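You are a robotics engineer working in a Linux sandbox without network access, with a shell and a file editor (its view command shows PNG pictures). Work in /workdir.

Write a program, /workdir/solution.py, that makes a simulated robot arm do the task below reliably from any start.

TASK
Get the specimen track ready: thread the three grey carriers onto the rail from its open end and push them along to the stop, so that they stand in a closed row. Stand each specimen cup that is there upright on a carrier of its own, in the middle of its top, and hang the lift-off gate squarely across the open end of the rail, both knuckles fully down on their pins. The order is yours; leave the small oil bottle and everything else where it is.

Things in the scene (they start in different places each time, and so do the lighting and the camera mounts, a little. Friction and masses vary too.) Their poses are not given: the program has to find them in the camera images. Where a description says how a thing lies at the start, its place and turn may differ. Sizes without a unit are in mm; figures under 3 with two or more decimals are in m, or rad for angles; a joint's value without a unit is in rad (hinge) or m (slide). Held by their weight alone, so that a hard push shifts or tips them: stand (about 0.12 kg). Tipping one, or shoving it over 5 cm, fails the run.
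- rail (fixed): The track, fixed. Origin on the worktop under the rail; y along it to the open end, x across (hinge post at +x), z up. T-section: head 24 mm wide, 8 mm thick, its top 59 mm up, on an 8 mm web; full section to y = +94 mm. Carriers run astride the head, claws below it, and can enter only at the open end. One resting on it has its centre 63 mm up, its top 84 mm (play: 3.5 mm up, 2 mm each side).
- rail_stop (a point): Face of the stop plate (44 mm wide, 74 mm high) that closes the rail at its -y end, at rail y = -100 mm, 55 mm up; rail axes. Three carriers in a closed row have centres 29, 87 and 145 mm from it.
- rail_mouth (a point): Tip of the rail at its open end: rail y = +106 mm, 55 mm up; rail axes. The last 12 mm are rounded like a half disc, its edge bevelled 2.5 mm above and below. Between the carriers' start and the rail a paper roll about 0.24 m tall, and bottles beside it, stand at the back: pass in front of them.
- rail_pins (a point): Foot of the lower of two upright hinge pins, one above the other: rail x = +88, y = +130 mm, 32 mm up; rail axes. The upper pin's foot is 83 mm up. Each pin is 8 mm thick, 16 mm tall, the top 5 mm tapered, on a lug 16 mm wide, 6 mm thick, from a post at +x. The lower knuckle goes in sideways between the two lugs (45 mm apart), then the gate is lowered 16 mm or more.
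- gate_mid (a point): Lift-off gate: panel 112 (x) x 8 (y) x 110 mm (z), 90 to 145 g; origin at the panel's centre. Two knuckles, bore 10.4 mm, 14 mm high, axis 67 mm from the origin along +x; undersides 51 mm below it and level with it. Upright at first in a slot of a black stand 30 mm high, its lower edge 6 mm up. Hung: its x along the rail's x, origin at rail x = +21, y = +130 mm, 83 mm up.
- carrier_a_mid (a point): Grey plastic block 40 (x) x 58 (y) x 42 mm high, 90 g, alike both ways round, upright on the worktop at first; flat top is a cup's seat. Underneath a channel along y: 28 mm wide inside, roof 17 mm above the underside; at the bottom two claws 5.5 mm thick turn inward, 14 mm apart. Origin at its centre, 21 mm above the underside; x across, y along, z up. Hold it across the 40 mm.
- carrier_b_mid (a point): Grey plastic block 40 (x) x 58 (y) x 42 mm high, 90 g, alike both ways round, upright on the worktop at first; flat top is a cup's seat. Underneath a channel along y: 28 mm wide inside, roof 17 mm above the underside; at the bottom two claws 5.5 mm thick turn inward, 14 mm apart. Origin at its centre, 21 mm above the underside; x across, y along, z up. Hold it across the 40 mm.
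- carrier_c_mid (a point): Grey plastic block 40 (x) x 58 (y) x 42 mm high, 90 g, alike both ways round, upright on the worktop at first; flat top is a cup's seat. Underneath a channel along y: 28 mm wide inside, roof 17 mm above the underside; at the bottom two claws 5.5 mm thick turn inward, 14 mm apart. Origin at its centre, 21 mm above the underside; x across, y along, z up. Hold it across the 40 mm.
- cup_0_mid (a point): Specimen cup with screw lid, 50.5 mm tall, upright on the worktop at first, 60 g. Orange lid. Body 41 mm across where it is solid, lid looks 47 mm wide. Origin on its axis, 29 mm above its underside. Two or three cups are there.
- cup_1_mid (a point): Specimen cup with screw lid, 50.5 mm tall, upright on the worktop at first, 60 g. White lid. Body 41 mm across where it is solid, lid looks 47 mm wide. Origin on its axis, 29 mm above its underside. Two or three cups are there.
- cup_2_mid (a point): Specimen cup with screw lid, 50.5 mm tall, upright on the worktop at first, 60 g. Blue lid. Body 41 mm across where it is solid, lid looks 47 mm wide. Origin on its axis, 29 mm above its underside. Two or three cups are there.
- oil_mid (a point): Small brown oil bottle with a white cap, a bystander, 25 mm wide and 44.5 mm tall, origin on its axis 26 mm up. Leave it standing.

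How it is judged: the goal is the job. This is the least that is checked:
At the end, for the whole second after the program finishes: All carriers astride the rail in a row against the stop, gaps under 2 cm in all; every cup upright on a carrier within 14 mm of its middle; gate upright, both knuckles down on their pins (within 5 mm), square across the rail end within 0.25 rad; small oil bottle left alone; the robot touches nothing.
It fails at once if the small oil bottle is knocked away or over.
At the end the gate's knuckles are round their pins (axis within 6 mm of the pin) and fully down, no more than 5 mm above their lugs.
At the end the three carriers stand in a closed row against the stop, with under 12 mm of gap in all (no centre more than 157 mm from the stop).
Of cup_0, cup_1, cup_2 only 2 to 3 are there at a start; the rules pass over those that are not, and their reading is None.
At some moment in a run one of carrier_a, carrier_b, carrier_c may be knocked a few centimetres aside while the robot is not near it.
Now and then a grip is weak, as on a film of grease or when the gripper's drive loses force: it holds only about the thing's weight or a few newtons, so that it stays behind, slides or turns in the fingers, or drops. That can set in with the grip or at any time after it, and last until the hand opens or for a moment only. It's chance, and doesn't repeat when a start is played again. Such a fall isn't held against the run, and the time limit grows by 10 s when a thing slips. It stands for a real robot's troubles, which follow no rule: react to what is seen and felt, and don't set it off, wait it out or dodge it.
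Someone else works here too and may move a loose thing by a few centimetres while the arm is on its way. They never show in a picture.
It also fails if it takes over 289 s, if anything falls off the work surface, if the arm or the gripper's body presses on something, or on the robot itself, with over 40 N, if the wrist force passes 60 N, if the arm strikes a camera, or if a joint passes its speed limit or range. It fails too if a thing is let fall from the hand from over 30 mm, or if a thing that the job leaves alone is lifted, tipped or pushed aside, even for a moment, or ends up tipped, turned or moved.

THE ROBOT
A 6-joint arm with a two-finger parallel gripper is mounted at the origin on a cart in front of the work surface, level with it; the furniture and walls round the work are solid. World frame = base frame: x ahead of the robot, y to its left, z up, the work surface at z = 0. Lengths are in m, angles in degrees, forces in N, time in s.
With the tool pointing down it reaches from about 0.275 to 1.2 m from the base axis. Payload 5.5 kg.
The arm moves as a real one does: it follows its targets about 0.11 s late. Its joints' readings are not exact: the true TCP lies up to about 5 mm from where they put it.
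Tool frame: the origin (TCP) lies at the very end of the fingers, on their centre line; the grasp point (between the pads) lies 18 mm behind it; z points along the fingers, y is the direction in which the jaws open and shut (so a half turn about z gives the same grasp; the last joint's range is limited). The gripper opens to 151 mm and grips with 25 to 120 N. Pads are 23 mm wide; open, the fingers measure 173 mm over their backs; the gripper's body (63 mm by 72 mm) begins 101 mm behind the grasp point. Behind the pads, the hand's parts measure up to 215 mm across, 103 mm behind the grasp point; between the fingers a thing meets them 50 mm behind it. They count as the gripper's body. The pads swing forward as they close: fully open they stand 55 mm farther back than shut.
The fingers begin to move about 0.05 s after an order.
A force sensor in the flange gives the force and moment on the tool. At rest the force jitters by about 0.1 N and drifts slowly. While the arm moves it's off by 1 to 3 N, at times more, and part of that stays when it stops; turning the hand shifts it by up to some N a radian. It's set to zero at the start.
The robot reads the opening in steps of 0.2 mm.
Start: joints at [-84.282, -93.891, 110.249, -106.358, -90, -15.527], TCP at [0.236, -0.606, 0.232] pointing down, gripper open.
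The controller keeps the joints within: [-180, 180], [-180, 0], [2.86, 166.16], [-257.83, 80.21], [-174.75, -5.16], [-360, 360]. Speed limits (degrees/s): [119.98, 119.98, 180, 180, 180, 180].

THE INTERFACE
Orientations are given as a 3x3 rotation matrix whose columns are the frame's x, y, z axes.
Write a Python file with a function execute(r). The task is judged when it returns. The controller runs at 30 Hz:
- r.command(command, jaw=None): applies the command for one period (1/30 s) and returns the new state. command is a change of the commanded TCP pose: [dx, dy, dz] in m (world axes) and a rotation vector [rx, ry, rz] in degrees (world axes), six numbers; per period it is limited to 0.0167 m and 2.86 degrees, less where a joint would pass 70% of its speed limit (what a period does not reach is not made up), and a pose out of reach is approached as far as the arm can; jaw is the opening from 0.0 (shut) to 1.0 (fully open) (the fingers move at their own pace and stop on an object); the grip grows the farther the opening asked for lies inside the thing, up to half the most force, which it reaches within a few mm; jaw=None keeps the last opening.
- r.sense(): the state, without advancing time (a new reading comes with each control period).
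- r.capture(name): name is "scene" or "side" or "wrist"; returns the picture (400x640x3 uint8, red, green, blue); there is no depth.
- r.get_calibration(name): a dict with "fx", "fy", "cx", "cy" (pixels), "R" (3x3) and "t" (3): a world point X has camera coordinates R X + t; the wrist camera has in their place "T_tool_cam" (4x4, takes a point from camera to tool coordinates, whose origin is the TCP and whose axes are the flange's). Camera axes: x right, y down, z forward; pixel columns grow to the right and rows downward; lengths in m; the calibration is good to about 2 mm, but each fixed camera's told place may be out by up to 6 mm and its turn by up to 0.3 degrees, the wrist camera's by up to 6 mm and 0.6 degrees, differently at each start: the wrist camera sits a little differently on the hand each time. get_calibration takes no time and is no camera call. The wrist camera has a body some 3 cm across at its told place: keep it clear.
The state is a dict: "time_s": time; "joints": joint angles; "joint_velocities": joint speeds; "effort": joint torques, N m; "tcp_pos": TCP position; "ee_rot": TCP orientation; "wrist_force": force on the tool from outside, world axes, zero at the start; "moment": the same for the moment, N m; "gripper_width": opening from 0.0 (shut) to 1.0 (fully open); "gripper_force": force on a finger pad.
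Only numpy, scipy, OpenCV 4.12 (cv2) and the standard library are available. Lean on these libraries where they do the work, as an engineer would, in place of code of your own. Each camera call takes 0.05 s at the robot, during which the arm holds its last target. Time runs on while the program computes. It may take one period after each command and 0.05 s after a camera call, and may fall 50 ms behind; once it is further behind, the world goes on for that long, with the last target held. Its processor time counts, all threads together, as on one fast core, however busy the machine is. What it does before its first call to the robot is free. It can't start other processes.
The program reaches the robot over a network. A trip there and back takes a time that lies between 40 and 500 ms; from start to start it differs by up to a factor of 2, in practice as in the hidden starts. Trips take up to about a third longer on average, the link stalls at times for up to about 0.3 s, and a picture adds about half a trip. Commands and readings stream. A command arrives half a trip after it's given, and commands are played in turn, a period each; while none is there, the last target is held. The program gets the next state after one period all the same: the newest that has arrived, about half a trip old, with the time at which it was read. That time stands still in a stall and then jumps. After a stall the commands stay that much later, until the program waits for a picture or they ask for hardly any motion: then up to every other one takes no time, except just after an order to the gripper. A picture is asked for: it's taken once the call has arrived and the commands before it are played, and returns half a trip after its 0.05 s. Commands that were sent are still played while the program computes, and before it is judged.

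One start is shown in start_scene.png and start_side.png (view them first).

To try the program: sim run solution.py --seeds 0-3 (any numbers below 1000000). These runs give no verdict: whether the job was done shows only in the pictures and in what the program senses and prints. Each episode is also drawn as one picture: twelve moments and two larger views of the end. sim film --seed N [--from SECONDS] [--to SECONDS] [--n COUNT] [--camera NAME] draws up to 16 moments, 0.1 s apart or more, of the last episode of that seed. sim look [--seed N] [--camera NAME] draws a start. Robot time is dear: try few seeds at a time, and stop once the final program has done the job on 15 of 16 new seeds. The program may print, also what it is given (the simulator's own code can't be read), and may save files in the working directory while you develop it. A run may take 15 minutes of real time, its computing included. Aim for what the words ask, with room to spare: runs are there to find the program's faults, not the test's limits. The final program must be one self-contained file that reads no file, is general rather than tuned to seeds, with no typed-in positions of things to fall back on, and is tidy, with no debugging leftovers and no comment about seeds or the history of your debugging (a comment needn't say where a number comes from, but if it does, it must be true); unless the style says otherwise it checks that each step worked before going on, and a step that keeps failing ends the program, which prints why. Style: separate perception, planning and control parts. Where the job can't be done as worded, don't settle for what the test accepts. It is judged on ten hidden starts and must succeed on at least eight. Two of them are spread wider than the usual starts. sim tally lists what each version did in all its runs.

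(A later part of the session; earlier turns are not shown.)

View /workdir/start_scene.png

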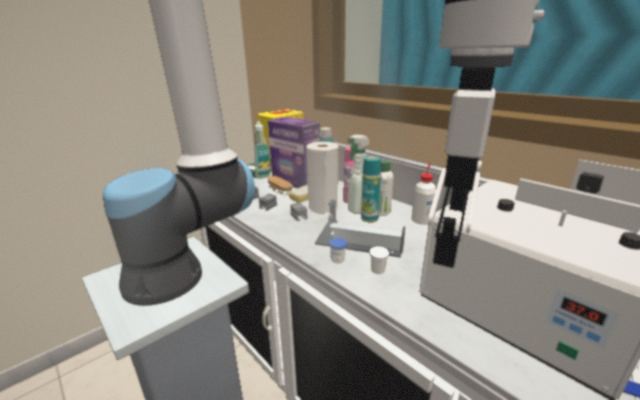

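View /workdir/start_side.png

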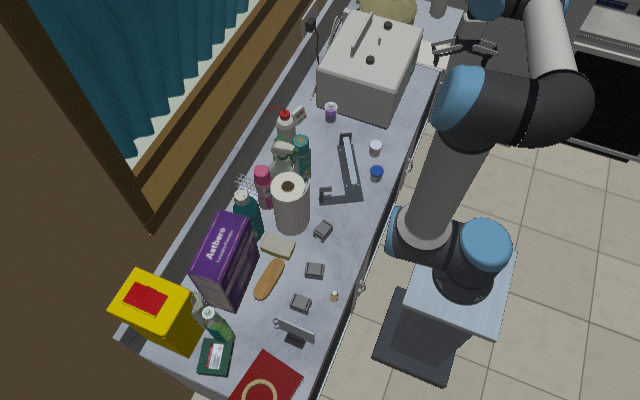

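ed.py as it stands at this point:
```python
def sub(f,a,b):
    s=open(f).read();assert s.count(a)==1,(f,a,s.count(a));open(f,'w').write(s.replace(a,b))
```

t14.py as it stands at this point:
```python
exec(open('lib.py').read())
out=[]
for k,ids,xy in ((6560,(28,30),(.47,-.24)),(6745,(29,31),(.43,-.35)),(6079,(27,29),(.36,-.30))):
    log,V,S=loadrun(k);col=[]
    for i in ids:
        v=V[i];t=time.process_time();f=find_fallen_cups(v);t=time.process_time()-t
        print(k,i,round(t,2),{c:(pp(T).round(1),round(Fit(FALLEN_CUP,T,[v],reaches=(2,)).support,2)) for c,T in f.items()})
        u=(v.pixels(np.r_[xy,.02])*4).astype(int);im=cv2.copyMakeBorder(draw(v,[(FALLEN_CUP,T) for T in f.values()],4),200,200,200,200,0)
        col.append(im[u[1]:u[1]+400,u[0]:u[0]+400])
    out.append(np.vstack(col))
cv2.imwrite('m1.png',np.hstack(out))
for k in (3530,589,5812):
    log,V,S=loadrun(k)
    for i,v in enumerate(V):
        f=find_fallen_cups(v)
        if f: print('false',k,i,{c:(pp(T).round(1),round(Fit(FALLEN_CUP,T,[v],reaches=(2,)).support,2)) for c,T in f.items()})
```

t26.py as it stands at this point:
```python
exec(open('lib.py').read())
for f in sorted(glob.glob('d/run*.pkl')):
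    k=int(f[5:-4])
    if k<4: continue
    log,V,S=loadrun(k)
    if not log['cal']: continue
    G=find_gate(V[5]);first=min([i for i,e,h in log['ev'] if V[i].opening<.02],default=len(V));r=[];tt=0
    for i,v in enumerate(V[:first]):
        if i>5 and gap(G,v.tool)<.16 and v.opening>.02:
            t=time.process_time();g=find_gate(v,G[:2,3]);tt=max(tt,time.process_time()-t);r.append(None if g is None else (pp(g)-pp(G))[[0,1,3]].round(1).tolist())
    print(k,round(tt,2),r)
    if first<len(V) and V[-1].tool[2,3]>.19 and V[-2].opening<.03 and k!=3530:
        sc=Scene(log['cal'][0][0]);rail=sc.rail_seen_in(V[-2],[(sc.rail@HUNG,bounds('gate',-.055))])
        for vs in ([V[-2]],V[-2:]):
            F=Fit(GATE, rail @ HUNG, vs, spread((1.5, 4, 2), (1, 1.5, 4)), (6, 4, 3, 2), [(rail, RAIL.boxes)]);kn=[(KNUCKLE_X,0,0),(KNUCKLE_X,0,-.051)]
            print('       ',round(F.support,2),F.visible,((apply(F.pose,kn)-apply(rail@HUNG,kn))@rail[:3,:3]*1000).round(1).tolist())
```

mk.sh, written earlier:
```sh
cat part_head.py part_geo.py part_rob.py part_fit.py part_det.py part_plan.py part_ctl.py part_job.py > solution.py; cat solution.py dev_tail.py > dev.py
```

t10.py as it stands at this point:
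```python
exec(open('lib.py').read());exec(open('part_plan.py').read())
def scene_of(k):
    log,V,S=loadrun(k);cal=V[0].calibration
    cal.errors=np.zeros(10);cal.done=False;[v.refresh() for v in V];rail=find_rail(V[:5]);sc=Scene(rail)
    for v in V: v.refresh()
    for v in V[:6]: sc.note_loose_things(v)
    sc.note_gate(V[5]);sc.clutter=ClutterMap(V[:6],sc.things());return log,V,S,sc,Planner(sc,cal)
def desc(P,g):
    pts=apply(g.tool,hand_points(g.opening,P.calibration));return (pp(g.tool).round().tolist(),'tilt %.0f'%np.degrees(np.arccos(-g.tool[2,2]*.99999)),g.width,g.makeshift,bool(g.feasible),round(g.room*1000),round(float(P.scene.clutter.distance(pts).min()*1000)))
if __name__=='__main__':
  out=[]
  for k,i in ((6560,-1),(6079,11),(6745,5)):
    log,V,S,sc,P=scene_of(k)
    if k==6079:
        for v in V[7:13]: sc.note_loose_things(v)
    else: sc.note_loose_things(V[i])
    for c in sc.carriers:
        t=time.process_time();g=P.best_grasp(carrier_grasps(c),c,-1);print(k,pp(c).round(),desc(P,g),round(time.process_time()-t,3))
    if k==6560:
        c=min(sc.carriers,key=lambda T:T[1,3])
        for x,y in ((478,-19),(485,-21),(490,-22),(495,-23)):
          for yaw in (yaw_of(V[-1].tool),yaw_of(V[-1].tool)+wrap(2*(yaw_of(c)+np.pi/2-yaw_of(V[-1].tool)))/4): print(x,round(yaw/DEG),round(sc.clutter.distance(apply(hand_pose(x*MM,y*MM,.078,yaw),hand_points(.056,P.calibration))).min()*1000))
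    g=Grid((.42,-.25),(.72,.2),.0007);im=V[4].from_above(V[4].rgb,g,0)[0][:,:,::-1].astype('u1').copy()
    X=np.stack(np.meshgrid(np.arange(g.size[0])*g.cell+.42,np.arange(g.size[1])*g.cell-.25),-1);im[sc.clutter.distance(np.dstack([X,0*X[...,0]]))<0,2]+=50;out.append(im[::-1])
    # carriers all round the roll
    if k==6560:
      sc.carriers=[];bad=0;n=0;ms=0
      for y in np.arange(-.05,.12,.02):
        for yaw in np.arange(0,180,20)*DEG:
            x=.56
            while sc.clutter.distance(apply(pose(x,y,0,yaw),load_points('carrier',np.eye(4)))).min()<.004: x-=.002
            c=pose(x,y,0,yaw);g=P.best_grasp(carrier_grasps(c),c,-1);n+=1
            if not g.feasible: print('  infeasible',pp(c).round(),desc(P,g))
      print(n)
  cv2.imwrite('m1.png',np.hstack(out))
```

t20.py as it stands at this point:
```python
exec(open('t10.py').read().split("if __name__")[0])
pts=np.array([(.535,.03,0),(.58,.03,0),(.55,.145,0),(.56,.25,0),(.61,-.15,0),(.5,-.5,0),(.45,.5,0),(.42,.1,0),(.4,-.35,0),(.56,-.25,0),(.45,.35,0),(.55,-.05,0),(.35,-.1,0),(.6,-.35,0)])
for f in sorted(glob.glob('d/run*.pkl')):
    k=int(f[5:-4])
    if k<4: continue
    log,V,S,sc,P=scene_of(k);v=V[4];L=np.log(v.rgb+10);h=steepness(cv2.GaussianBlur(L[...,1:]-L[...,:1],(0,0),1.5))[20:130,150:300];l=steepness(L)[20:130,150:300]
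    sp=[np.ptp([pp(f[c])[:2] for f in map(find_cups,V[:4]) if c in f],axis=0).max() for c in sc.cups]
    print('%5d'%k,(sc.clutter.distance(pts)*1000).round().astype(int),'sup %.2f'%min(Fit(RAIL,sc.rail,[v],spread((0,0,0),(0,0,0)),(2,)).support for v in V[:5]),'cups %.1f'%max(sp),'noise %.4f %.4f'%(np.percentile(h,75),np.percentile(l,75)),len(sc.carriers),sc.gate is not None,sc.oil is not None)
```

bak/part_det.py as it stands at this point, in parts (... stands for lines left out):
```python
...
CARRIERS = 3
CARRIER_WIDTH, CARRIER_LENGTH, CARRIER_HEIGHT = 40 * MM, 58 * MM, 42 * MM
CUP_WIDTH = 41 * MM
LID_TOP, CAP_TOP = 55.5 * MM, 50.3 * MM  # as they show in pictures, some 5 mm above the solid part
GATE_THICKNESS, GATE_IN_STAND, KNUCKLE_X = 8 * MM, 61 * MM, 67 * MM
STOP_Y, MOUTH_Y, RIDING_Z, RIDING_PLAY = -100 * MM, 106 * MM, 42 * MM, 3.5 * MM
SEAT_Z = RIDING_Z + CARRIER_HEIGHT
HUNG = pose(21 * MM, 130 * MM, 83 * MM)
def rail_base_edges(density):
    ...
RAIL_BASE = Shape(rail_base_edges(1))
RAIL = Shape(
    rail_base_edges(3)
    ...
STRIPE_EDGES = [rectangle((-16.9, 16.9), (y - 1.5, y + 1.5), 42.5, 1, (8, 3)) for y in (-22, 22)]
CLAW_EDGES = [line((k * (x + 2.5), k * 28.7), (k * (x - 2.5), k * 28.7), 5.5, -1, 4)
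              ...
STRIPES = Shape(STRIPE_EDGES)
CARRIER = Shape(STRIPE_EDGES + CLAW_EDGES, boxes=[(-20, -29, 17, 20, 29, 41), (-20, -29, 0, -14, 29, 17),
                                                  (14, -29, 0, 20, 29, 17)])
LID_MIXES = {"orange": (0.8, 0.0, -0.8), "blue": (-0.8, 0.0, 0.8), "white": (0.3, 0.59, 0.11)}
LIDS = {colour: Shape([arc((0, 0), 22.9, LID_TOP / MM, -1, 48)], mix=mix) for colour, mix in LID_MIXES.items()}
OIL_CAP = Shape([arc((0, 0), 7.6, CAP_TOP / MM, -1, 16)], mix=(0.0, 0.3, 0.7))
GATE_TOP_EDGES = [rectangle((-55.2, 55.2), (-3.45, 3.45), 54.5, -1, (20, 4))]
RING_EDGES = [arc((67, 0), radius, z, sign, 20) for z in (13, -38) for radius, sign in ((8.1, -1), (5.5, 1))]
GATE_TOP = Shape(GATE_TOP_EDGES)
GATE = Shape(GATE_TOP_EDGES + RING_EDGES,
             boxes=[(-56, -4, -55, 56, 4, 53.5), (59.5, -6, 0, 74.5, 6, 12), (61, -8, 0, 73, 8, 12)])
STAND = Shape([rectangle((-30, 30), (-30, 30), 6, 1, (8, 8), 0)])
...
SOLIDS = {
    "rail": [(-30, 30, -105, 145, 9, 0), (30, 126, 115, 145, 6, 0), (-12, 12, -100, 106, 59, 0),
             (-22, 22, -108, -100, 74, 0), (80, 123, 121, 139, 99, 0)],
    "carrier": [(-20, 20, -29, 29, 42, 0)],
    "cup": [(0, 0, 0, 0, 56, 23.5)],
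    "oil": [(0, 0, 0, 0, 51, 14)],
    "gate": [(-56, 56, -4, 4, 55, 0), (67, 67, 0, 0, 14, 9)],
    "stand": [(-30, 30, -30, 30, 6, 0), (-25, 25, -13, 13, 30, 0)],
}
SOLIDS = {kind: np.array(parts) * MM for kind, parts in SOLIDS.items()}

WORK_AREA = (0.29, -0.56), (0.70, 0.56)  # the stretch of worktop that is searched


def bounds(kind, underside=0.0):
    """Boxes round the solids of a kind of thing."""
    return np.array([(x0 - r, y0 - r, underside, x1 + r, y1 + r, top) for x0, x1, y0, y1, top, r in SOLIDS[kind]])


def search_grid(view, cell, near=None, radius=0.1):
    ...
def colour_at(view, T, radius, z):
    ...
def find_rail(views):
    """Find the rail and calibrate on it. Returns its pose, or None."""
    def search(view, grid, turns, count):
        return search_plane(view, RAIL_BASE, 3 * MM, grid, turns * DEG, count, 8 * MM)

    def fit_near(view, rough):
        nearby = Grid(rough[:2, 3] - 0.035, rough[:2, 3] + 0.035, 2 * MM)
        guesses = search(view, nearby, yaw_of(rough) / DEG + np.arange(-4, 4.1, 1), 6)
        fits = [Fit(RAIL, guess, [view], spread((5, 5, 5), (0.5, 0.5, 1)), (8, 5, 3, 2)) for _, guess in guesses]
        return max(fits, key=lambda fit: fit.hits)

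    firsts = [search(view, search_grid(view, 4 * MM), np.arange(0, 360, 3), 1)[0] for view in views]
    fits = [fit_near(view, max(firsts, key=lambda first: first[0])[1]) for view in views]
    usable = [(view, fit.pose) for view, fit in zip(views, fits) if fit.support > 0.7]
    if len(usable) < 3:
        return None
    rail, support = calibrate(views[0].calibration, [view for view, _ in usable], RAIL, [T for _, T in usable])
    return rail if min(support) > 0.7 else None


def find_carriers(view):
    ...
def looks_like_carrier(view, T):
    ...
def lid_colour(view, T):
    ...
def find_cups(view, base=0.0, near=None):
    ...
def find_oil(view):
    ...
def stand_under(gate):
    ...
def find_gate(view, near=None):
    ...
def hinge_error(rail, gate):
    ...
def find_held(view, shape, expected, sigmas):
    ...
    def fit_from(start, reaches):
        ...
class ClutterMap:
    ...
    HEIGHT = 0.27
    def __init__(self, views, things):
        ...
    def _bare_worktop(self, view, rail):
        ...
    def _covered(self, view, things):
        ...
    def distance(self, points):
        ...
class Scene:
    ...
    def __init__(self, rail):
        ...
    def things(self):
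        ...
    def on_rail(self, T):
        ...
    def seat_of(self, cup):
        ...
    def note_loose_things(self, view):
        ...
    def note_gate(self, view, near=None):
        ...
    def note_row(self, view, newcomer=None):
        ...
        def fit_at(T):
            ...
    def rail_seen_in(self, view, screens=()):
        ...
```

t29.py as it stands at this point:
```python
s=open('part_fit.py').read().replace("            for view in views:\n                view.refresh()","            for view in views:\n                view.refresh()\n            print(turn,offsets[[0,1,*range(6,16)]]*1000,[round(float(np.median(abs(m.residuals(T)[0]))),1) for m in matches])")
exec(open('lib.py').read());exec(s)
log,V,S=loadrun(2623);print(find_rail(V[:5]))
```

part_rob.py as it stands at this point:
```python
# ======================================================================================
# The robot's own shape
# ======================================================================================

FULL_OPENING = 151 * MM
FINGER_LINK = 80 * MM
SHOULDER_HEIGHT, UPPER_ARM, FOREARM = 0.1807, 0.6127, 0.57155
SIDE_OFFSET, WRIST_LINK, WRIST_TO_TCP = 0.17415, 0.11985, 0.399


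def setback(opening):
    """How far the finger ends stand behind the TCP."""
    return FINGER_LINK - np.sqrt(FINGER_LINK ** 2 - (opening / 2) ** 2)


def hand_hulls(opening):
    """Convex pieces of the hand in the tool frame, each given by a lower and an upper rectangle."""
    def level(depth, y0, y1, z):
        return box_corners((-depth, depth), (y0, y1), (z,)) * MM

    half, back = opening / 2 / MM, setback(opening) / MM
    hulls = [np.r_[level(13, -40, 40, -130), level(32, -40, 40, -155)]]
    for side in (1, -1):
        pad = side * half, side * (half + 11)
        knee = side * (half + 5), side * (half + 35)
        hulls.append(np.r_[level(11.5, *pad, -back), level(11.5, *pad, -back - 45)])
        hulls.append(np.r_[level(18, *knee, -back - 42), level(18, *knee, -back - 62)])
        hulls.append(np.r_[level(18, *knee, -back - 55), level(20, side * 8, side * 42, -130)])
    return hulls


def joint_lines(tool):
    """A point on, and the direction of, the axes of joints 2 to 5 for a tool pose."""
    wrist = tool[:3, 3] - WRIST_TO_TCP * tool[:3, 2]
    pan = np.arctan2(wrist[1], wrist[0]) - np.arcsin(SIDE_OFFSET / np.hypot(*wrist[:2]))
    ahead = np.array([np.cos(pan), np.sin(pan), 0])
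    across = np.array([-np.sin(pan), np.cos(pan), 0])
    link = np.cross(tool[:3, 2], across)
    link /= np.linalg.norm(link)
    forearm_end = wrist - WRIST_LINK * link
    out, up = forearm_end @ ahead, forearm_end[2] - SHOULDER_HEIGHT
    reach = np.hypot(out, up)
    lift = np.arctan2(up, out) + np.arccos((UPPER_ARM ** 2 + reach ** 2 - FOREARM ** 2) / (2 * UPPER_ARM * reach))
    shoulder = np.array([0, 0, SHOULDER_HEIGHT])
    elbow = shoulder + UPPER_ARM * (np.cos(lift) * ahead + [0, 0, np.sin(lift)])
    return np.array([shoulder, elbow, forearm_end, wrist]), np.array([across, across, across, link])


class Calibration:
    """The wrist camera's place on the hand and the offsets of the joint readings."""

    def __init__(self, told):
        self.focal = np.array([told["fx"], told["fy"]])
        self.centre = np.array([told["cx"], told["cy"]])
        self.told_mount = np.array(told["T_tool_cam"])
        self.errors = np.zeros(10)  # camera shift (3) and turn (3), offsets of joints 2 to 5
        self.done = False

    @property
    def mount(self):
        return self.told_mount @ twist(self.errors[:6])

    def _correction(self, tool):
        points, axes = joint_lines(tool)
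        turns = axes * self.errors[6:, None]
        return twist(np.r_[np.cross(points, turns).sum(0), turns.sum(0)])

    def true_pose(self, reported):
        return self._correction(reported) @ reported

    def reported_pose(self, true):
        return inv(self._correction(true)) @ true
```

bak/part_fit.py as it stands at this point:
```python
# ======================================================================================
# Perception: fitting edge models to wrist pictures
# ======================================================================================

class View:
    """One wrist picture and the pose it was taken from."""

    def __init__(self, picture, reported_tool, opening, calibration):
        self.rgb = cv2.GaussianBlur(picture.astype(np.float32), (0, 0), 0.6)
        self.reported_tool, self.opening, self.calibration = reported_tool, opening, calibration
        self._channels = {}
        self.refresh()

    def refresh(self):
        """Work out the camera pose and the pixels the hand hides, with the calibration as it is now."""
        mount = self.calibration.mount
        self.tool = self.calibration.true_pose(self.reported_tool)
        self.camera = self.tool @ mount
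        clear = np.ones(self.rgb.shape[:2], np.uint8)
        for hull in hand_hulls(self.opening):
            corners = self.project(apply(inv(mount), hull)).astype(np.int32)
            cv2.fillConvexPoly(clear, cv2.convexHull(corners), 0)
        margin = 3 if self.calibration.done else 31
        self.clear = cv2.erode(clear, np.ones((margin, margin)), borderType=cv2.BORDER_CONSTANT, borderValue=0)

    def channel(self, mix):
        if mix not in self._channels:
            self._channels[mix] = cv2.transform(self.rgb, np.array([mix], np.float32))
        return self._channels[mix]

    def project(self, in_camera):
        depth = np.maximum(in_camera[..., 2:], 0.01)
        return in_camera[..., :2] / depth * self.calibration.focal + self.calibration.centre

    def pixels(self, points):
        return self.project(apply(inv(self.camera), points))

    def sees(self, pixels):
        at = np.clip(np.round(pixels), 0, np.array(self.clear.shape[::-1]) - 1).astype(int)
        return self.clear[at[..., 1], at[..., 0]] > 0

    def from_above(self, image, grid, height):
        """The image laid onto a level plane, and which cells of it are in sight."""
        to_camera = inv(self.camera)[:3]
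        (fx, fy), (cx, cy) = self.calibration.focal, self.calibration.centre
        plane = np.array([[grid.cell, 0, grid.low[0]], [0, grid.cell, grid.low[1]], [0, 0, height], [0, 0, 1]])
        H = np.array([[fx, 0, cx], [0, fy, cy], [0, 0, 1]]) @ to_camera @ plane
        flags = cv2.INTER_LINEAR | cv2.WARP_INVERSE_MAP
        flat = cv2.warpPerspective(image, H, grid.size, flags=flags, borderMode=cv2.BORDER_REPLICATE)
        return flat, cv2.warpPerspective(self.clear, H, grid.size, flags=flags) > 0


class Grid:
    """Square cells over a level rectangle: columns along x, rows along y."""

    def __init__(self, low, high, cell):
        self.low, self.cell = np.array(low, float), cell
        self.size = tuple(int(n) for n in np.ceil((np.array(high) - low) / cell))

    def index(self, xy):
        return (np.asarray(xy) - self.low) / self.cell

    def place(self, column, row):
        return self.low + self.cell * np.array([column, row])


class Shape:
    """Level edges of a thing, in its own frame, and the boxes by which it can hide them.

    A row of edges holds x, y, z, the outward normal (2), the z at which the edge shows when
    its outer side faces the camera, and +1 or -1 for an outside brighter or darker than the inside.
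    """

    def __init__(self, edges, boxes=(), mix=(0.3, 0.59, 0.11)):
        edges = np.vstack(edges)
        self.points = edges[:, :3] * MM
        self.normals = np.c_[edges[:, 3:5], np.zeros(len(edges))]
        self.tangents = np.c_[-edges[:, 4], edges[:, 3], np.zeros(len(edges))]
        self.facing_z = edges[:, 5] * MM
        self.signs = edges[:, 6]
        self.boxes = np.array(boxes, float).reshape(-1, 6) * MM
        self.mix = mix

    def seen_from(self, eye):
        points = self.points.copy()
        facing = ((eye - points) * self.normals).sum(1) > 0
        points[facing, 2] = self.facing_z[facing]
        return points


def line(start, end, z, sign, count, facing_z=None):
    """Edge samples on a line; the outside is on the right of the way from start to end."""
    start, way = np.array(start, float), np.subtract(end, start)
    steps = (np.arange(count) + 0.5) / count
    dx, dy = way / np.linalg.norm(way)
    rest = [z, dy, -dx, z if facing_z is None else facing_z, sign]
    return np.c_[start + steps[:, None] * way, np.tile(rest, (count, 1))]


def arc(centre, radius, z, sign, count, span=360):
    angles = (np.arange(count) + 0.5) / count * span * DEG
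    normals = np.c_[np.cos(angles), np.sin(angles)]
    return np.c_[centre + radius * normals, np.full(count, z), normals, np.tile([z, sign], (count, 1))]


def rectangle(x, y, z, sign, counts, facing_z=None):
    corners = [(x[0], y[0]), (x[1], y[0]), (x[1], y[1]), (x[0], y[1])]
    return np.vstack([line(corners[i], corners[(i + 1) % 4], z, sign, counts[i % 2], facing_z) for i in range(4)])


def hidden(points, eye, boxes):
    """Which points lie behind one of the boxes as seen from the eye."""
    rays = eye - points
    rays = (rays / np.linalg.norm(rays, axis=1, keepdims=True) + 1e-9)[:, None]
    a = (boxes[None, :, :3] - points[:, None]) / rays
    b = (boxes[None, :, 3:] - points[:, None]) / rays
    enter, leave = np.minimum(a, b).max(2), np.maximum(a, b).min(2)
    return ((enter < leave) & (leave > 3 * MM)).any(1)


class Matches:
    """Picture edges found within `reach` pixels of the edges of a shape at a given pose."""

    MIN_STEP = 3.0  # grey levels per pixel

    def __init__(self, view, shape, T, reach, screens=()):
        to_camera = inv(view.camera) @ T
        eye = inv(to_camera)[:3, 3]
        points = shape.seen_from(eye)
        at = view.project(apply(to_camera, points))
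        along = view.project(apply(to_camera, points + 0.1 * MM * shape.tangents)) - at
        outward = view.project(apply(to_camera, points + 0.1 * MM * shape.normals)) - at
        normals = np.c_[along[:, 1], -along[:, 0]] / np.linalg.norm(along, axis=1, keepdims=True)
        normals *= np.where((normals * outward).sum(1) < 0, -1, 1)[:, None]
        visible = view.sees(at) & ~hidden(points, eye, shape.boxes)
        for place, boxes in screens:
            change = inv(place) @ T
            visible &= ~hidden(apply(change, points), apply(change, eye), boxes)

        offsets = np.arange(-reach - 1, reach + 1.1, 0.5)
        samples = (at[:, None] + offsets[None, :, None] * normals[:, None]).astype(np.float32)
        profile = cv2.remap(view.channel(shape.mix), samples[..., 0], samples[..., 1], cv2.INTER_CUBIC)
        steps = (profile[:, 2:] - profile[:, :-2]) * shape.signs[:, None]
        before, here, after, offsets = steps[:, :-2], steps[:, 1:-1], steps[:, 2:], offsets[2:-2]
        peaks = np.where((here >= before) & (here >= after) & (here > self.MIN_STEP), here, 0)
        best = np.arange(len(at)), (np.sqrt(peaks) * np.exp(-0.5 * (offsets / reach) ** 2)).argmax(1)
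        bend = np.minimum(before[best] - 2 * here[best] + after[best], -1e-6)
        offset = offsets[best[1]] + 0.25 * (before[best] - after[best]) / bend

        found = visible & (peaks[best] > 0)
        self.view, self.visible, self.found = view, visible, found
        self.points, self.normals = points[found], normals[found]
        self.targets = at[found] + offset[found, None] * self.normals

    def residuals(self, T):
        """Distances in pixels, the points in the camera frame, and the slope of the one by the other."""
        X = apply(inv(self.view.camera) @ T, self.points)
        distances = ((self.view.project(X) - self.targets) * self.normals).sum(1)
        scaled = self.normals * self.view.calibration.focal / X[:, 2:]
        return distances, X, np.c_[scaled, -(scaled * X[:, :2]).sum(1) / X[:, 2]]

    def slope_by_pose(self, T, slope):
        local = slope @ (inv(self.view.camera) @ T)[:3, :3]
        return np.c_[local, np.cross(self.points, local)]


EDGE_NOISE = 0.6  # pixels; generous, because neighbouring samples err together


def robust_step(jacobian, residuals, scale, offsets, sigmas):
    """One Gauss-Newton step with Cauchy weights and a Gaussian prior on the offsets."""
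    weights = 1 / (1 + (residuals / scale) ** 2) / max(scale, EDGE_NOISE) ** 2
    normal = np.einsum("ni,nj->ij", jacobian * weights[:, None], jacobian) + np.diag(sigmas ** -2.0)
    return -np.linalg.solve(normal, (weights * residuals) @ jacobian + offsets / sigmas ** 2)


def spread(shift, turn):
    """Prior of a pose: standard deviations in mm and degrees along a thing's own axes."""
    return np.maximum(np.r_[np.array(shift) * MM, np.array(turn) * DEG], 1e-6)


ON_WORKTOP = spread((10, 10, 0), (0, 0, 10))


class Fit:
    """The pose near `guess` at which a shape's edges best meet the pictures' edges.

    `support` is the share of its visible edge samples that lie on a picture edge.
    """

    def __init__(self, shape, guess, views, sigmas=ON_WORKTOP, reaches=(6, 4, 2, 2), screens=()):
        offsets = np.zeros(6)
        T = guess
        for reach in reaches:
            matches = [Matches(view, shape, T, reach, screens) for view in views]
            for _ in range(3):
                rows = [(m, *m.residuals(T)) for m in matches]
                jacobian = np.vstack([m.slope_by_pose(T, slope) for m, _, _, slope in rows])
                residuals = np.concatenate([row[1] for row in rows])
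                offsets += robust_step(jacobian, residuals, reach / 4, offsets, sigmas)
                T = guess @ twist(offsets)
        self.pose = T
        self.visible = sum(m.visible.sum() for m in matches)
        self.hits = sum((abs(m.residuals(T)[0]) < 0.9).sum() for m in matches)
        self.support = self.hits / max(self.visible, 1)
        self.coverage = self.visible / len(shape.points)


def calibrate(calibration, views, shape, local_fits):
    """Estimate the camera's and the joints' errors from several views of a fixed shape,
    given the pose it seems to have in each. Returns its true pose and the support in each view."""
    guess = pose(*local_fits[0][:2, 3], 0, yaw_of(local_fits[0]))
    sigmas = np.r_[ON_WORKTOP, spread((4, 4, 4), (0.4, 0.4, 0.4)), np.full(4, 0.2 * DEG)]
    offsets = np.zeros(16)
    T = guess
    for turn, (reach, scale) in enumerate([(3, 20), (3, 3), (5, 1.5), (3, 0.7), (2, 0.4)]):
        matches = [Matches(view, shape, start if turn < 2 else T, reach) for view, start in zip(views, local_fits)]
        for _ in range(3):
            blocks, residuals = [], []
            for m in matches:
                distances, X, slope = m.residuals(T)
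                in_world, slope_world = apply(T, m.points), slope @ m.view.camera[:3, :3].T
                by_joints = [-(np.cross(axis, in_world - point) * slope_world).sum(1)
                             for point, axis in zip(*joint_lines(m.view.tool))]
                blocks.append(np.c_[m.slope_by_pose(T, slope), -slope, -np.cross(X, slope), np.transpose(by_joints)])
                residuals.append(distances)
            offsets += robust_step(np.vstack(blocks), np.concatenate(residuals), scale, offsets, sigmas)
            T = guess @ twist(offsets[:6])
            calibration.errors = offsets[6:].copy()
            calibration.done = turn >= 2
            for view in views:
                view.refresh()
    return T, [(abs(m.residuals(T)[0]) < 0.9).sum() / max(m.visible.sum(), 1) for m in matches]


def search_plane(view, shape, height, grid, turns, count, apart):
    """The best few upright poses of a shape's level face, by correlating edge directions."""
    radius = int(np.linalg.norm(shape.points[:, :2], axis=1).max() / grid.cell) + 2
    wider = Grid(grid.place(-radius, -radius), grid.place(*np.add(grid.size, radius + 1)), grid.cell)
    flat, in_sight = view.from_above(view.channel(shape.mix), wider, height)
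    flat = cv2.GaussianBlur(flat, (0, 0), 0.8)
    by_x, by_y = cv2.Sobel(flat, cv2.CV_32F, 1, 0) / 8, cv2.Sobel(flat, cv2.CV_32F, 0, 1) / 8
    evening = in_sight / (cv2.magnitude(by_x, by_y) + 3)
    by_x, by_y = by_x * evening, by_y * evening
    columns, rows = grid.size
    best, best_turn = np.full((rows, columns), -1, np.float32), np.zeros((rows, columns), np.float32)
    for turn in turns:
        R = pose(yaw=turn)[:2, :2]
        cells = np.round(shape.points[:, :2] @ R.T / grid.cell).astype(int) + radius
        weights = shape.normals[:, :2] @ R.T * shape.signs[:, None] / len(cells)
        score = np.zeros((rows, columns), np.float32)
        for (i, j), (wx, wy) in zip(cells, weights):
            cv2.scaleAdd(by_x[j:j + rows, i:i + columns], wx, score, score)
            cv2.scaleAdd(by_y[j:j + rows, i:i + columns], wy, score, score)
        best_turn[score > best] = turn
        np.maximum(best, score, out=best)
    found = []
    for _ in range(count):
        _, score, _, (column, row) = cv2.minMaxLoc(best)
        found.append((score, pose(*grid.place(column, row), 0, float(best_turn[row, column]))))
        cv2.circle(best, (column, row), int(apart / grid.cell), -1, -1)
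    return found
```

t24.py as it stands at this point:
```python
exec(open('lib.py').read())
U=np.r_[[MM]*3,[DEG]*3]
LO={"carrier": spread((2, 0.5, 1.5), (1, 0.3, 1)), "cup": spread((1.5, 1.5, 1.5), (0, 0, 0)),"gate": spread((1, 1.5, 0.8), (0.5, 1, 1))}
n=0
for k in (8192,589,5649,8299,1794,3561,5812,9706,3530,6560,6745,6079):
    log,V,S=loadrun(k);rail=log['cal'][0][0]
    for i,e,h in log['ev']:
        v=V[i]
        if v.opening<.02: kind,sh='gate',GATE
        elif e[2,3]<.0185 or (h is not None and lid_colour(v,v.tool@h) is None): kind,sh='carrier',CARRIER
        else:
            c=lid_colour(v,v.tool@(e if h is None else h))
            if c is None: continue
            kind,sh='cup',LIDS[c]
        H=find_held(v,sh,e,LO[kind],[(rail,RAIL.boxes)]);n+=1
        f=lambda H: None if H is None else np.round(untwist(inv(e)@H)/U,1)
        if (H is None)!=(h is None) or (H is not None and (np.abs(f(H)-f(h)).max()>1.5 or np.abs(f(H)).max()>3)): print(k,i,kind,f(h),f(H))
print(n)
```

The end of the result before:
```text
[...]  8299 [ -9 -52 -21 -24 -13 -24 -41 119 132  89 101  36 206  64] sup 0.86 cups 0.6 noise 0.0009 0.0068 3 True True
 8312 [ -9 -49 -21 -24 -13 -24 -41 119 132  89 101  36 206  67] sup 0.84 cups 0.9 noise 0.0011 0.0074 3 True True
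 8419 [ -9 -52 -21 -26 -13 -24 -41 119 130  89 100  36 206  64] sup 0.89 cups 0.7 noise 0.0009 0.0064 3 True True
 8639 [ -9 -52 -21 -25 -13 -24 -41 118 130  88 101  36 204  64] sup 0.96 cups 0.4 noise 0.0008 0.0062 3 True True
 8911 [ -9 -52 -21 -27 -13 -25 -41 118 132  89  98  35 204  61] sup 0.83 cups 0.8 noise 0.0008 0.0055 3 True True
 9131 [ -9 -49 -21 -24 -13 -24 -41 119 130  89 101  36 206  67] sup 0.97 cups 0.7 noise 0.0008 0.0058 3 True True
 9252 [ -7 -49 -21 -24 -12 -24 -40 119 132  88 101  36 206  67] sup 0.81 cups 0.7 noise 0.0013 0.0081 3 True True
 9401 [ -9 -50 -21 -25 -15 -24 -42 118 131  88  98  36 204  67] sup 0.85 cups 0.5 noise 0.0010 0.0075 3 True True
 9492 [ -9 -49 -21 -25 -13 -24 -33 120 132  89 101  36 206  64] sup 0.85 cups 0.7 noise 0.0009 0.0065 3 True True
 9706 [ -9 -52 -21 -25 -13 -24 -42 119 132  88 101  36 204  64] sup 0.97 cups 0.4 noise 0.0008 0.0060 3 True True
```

```bash
cd /workdir && sed -i 's/return rail if min(support) > 0.7 else None/return rail if min(support) > 0.65 else None/' part_det.py && cat > t30.py <<'E'
exec(open('t10.py').read().split("if __name__")[0])
import sys
pts=np.array([(.535,.03,0),(.55,.145,0),(.61,-.15,0),(.42,.1,0),(.4,-.35,0),(.56,-.25,0),(.45,.35,0),(.55,-.05,0),(.35,-.1,0)]);ref=np.array([-8,-21,-13,119,132,89,101,36,205])
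lr=loadrun;rng=np.random.default_rng(0)
def loadrun(k):
    log,V,S=lr(k)
    for v,(im,_,_) in zip(V[:6],log['v']):
        v.rgb=cv2.GaussianBlur(np.clip(im*np.array(gain)+rng.normal(0,noise,im.shape),0,255).round().astype('f4'),(0,0),.6)
    return log,V[:6],S
keys=[int(f[5:-4]) for f in sorted(glob.glob('d/run*.pkl')) if int(f[5:-4])>3]
gain,noise=1,0;base={k:scene_of(k)[3] for k in keys}
for gain,noise in ((.65,.7),(1.25,0),((.85,.8,.65),.5),((.85,.95,1.1),.5)):
    bad=0
    for k in keys:
        try: log,V,S,sc,P=scene_of(k)
        except Exception as e: print(gain,k,repr(e));bad+=1;continue
        d=(sc.clutter.distance(pts)*1000).round().astype(int)
        if np.abs(d-ref).max()>14 or len(sc.carriers)!=3 or set(sc.cups)!=set(base[k].cups) or sc.gate is None or sc.oil is None or gap(sc.gate,base[k].gate)>.003 or sc.gate[0,0]<0:
            bad+=1;print(gain,k,d-ref,len(sc.carriers),set(sc.cups)^set(base[k].cups),sc.gate is not None,sc.oil is not None,np.median(V[4].rgb[20:180],(0,1)))
    print(gain,'bad',bad,'of',len(keys))
E
python3 t30.py
```

```text
0.65 bad 0 of 38
1.25 2524 [ -1   0   0   1  -2  -1 -23 -12  -1] 3 set() True True [209.24 217.02 227.69]
1.25 bad 1 of 38
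(0.85, 0.8, 0.65) 1794 [  2   0   1 -62 -39   0   0   1 -70] 3 set() True False [120.56 112.21  87.78]
(0.85, 0.8, 0.65) 2118 [ 0  0  0 -1  0 -3 -1 -1 -1] 3 set() True False [118.77 110.53  87.9 ]
(0.85, 0.8, 0.65) 2623 [   2    0    0    0 -107   -1    1    0    1] 3 {'white'} True False [122.72 112.91  87.74]
(0.85, 0.8, 0.65) 3083 [  2   0   0   0 -66   0  -1   0   1] 3 set() True False [130.47 116.84  89.69]
(0.85, 0.8, 0.65) 3200 [  -1    0    0    0 -128    0   -1    0 -105] 3 {'white'} True False [126.89 118.81  91.04]
(0.85, 0.8, 0.65) 5471 [ 1  0  0  0 -2  0 -1  0  1] 3 set() True False [122.83 114.61  91.19]
(0.85, 0.8, 0.65) 6560 [ 1  0  0  0 -1 -1  0  0  1] 3 set() True False [115.89 106.24  81.01]
(0.85, 0.8, 0.65) 6745 [ 2  0  1  1 -2  2  0  1  1] 3 set() True False [129.09 118.56  95.2 ]
(0.85, 0.8, 0.65) 6787 [2 0 0 0 0 0 0 1 1] 3 set() True False [124.69 116.    92.  ]
(0.85, 0.8, 0.65) 8192 [  2   0   1  -1 -68   2   0   1   1] 3 {'white'} True False [122.53 112.84  88.31]
(0.85, 0.8, 0.65) 8299 [  -1    0    0    0 -135    0    0    0    1] 3 set() True True [112.83 108.39  88.52]
(0.85, 0.8, 0.65) 9131 [-1  0  0  0 -2  0  0  0  1] 3 set() True False [122.13 113.8   92.3 ]
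(0.85, 0.8, 0.65) 9252 [ 2  0  1  0  0 -1  0  0  1] 3 set() True False [130.75 122.47  96.5 ]
(0.85, 0.8, 0.65) bad 13 of 38
(0.85, 0.95, 1.1) 2524 [  -1    0    0    0 -105   -1    0  -12   -1] 3 {'white'} True True [142.17 164.83 200.06]
(0.85, 0.95, 1.1) 3561 [ -1   0   0   0 -98   0   0  -1  -8] 3 {'white'} True True [128.41 147.33 173.5 ]
(0.85, 0.95, 1.1) 4661 [ -1   0   0  -1 -41   0  -1  -1 -69] 3 {'white'} True True [113.88 130.03 154.06]
(0.85, 0.95, 1.1) 5287 [  -1    0    1    0 -110   -1    0   -1   -1] 3 {'white'} True True [133.75 152.05 176.53]
(0.85, 0.95, 1.1) 5593 [  -1    0    0  -56 -106    0   -1   -1   -5] 3 {'white'} True False [117.41 135.83 163.22]
(0.85, 0.95, 1.1) 5649 [  -1    0    1    0 -106    0    0    0   -1] 3 {'white'} True True [134.89 157.27 186.73]
(0.85, 0.95, 1.1) 612 [ -1   0   0   0 -96  -1   0  -1 -13] 3 {'white'} True True [ 98.78 112.08 131.83]
(0.85, 0.95, 1.1) 6262 [ -1   0   0  -1 -71   0   0   0  -1] 3 {'white'} True True [123.86 142.22 168.02]
(0.85, 0.95, 1.1) 6444 [ -1   0   0   0 -91   0  -1   0  -1] 3 {'white'} True True [132.48 149.48 174.92]
(0.85, 0.95, 1.1) 7243 [ -1   0   0  -1 -81   0   0   0 -26] 3 {'white'} True True [126.9  145.46 175.1 ]
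(0.85, 0.95, 1.1) 8419 [ -1   0   0   0 -53   0  -1   0 -55] 3 {'white'} True True [122.22 138.72 162.08]
(0.85, 0.95, 1.1) 8639 [ -1   0   0  -1 -82  -1   0   0 -23] 3 {'white'} True True [140.42 159.45 187.83]
(0.85, 0.95, 1.1) 8911 [ -1   0   0  -1 -35   0  -3  -1  -1] 3 {'white'} True True [127.03 144.33 174.72]
(0.85, 0.95, 1.1) bad 13 of 38
```

```bash
cd /workdir && python3 - <<'E'
from ed import sub
F='part_fit.py';D='part_det.py';R='part_rob.py'
sub(R,'''    """The wrist camera's place on the hand and the offsets of the joint readings."""''','''    """The wrist camera's place on the hand and its white balance, and the offsets of the joint readings."""''')
sub(R,'''        self.done = False
''','''        self.done = False
        self.colour_gains = None
''')
sub(F,'''class View:
    """One wrist picture and the pose it was taken from."""
''','''WORK_AREA = (0.29, -0.56), (0.70, 0.56)  # the stretch of worktop that is searched


class View:
    """One wrist picture and the pose it was taken from. The first one sets the white balance on the worktop."""
''')
sub(F,'''        self._channels = {}
        self.refresh()
''','''        self._channels = {}
        self.refresh()
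        if calibration.colour_gains is None:
            colours, in_sight = self.from_above(self.rgb, Grid(*WORK_AREA, 5 * MM), 0.0)
            worktop = np.median(colours[in_sight], 0)
            calibration.colour_gains = worktop.mean() / worktop
        self.rgb *= calibration.colour_gains
''')
sub(D,'''
WORK_AREA = (0.29, -0.56), (0.70, 0.56)  # the stretch of worktop that is searched
''','')
s=open('t30.py').read()
i=s.index('def loadrun');j=s.index('keys=')
s=s[:i]+'''def loadrun(k):
    log,V,S=lr(k);cal=Calibration(log['v'][0][2])
    V=[View(np.clip(im*np.array(gain)+rng.normal(0,noise,im.shape),0,255).round(),v.reported_tool,v.opening,cal) for v,(im,_,_) in zip(V[:6],log['v'])]
    return log,V,S
'''+s[j:].replace('for gain,noise in (','for gain,noise in ((1,0),')
open('t30.py','w').write(s)
E
sh mk.sh; python3 t30.py; python3 t14.py; sed -i 's/"gate": spread((1, 1.5, 0.8)/"gate": spread((1, 1.5, 1.5)/' t24.py; python3 t24.py; python3 t26.py | grep -v "^   " | cut -c1-150 | grep -v "\[\]"; cat > t31.py <<'E'
exec(open('lib.py').read())
for f in sorted(glob.glob('d/run*.pkl')):
    k=int(f[5:-4]);log,V,S=loadrun(k)
    if len(V)>25: print(k,V[0].calibration.colour_gains,''.join(c[0] for c in find_cups(V[-1],SEAT_Z)),'|',' '.join(''.join(c[0] for c in find_cups(v)) or '-' for v in V[6:] if .05<v.opening<.063 and .085<v.tool[2,3]<.1 and v.tool[1,3]<-.15))
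E
python3 t31.py
```

```text
1 bad 0 of 38
0.65 bad 0 of 38
1.25 2524 [ -1   0   0   1  -2  -1 -23 -12  -1] 3 set() True True [217.28 217.43 219.17]
1.25 bad 1 of 38
(0.85, 0.8, 0.65) bad 0 of 38
(0.85, 0.95, 1.1) bad 0 of 38
6560 28 0.1 {'blue': (array([ 469.8, -241.7,    0. ,   38.6]), np.float64(0.91))}
6560 30 0.11 {'blue': (array([ 468.4, -241.2,    0. ,   38.8]), np.float64(0.84))}
6745 29 0.1 {'orange': (array([ 429.6, -345. ,    0. , -149.3]), np.float64(0.78))}
6745 31 0.1 {'orange': (array([ 429.5, -345.6,    0. , -150.9]), np.float64(0.98))}
6079 27 0.1 {'blue': (array([ 367.6, -305.1,    0. ,  166.4]), np.float64(1.0))}
6079 29 0.1 {'blue': (array([ 365.6, -305.1,   -0. ,  164.8]), np.float64(0.95))}
false 3530 35 {'white': (array([ 371.2, -442.2,    0. , -120.9]), np.float64(0.93))}
false 3530 36 {'white': (array([ 370.5, -444.2,    0. , -120.5]), np.float64(0.93))}
false 3530 37 {'white': (array([369.4, -83.7,  -0. ,  89.7]), np.float64(0.85))}
false 3530 38 {'white': (array([369.5, -83.9,  -0. ,  89.7]), np.float64(0.85))}
false 5812 5 {None: (array([670.6, 433.9,   0. ,  22. ]), np.float64(0.76))}
589 12 carrier [ 0.6 -0.1 -3.9  0.   0.  -0. ] [ 0.6 -0.1 -3.9  0.   0.  -0. ]
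589 43 gate [ 0.3  0.2 -0.   0.   0.2  0. ] [0.6 0.3 2.6 0.  0.4 0. ]
589 44 gate [0.3 0.3 0.8 0.  0.3 0. ] [ 0.5  0.3  2.6 -0.1  0.5  0.1]
8299 34 gate None [0.2 0.1 2.  0.  0.4 0.4]
8299 35 gate None [ 0.   0.1  1.9 -0.   0.4  0.3]
1794 32 gate [ 0.1  0.5 -0.6 -0.1 -0.1  0. ] [ 0.4  0.6  1.4 -0.1  0.1  0. ]
3561 17 carrier [ 0.1 -0.2 -3.4  0.2  0.  -0. ] [ 0.1 -0.2 -3.4  0.2  0.  -0. ]
5812 7 carrier [  0.6   0.7 -18.    0.1   0.1   0. ] [  0.6   0.7 -18.    0.1   0.1   0. ]
9706 21 cup [-1.4 -0.  -2.8 -0.  -0.   0. ] [-0.6 -0.2 -1.1  0.  -0.  -0. ]
9706 22 cup [-1.4 -0.  -2.8 -0.  -0.   0. ] [-0.5 -0.2 -1.   0.  -0.   0. ]
9706 25 cup [-0.3  0.7 -1.9 -0.  -0.  -0. ] [ 0.2 -0.1 -0.1 -0.   0.   0. ]
9706 26 cup [-0.2  0.6 -1.7 -0.  -0.  -0. ] [ 0.3 -0.2  0.1  0.   0.   0. ]
9706 30 gate [  2.6   0.9 -30.6   0.6   0.5   0.1] [  2.6   0.9 -30.6   0.6   0.5   0.1]
9706 31 gate [  2.7   0.7 -30.7   0.3   0.5   0.1] [  2.7   0.7 -30.7   0.3   0.5   0.1]
3530 12 carrier [ 0.5  0.2 -3.1  0.3  0.   0.1] [ 0.5  0.2 -3.1  0.3  0.   0.1]
3530 46 gate None [-29.1   0.8 -33.2   0.5  -0.   -0. ]
3530 47 gate None [-28.9  -1.5  -2.4   1.7  -0.2  -0.2]
3530 47 gate None [-28.9  -0.7 -32.3   1.8  -0.3  -0.2]
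3530 48 gate None [-29.1   0.2  -4.   -0.1  -0.5   0. ]
3530 49 gate None [-28.2   0.8   4.    0.    0.7   0. ]
3530 50 gate None [-28.1   0.8   4.3   0.    0.7   0. ]
167
1794 0.18 [None, [0.8, 0.2, -0.3]]
2524 0.18 [None, [0.7, 0.5, -0.3]]
3200 0.19 [None, [0.1, 0.4, -0.2], None, None, None, None, None, [0.7, 0.7, -0.3]]
3530 0.19 [[0.5, -0.5, -0.1], [1.0, -0.4, 0.2], [0.7, 0.4, -0.2]]
3561 0.19 [None, None, [0.5, 0.4, -0.1]]
5649 0.2 [[0.4, -0.6, -0.2], [0.0, -0.3, 0.1], [0.6, -0.6, 0.1], [0.5, -1.7, 1.5], [0.4, 0.4, -0.1]]
5812 0.18 [None, [0.0, -0.3, -0.1], [0.8, -0.1, 0.1], [0.2, 0.5, -0.2]]
5820 0.19 [None, None, [0.7, 0.5, -0.4]]
589 0.18 [[0.2, -0.1, 0.1], [0.0, -0.2, -0.0], [0.8, -0.3, 0.2], None, [0.3, 0.4, -0.2]]
6079 0.17 [None, None, [0.0, -0.0, 0.1], [0.0, -0.0, 0.1], [-0.0, 0.0, 0.1], [0.0, -0.0, 0.1], [-0.0, 0.0, 0.1], [0.0, -0.0, 0.1], [-0.0, 0.0, 0.1], [
6444 0.18 [[0.5, 0.5, -0.3], [0.3, 0.2, -0.1], [0.3, 0.4, -0.3]]
6479 0.18 [[0.6, 0.6, -0.3]]
6560 0.18 [[0.6, -0.7, -0.3], [0.5, -1.1, -0.7], [-0.0, -0.1, -0.0], [-0.0, -0.1, -0.0], [0.0, -0.1, 0.0], [-0.0, -0.1, 0.0], [0.0, -0.1, 0.0], [-0.0,
6745 0.18 [[0.9, 0.2, -0.4], None, [0.1, -0.1, -0.0], [0.1, -0.1, -0.0], [0.1, -0.3, 0.0], [0.1, -0.1, -0.0], [0.1, -0.2, -0.0], [0.1, -0.1, -0.0], [0
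8192 0.18 [[0.4, 0.0, -0.0], [-0.1, 0.5, 0.0]]
8299 0.18 [[0.4, 0.2, 0.2], None, [-0.2, 0.1, -0.1], [0.5, 0.5, -0.3]]
8419 0.17 [[0.3, -0.5, 0.3], [0.1, -0.5, 0.4], None, [0.2, 0.1, -0.0]]
8639 0.18 [[0.2, -0.4, -0.3], [2.0, -1.1, -0.4], [0.6, 0.3, -0.1]]
9252 0.17 [None, None, [0.1, -0.6, 0.3], None, None, [1.0, 0.4, -0.3]]
9492 0.17 [[0.3, -0.4, 0.8], None, [0.7, -0.0, -0.1]]
9706 0.17 [None, [0.5, 0.5, -0.4]]
1 [0.96 0.99 1.05]  | bw w
1794 [0.98 0.99 1.03] obw | ob o w
2 [0.98 1.   1.02]  | o w
2524 [1.04 1.   0.96] ow | o w
3 [1. 1. 1.]  | ob ow w
3200 [0.97 0.98 1.04] obw | ob o w w
3530 [0.99 1.   1.02] ow | bw bw o w
3561 [1.02 1.   0.99] ow | ow w
5649 [1.03 0.99 0.98] ow | o w
5812 [1. 1. 1.] obw | obw obw o w
5820 [1.   1.01 0.99] obw | obw o w
589 [1. 1. 1.] obw | obw o w
6079 [1. 1. 1.]  | ob ow w
6560 [0.96 0.99 1.05]  | bw w
6745 [0.98 1.   1.02]  | o w
8299 [1.01 1.   0.99] ob | ob o
8419 [1.01 1.   1.  ]  | bw ow w
8639 [1.01 1.   0.99] ow | o w
9252 [0.98 0.99 1.02] obw | bw o o w
9492 [1.   0.99 1.01] obw | bw ow w
9706 [1.01 0.99 0.99] ob | b o
```

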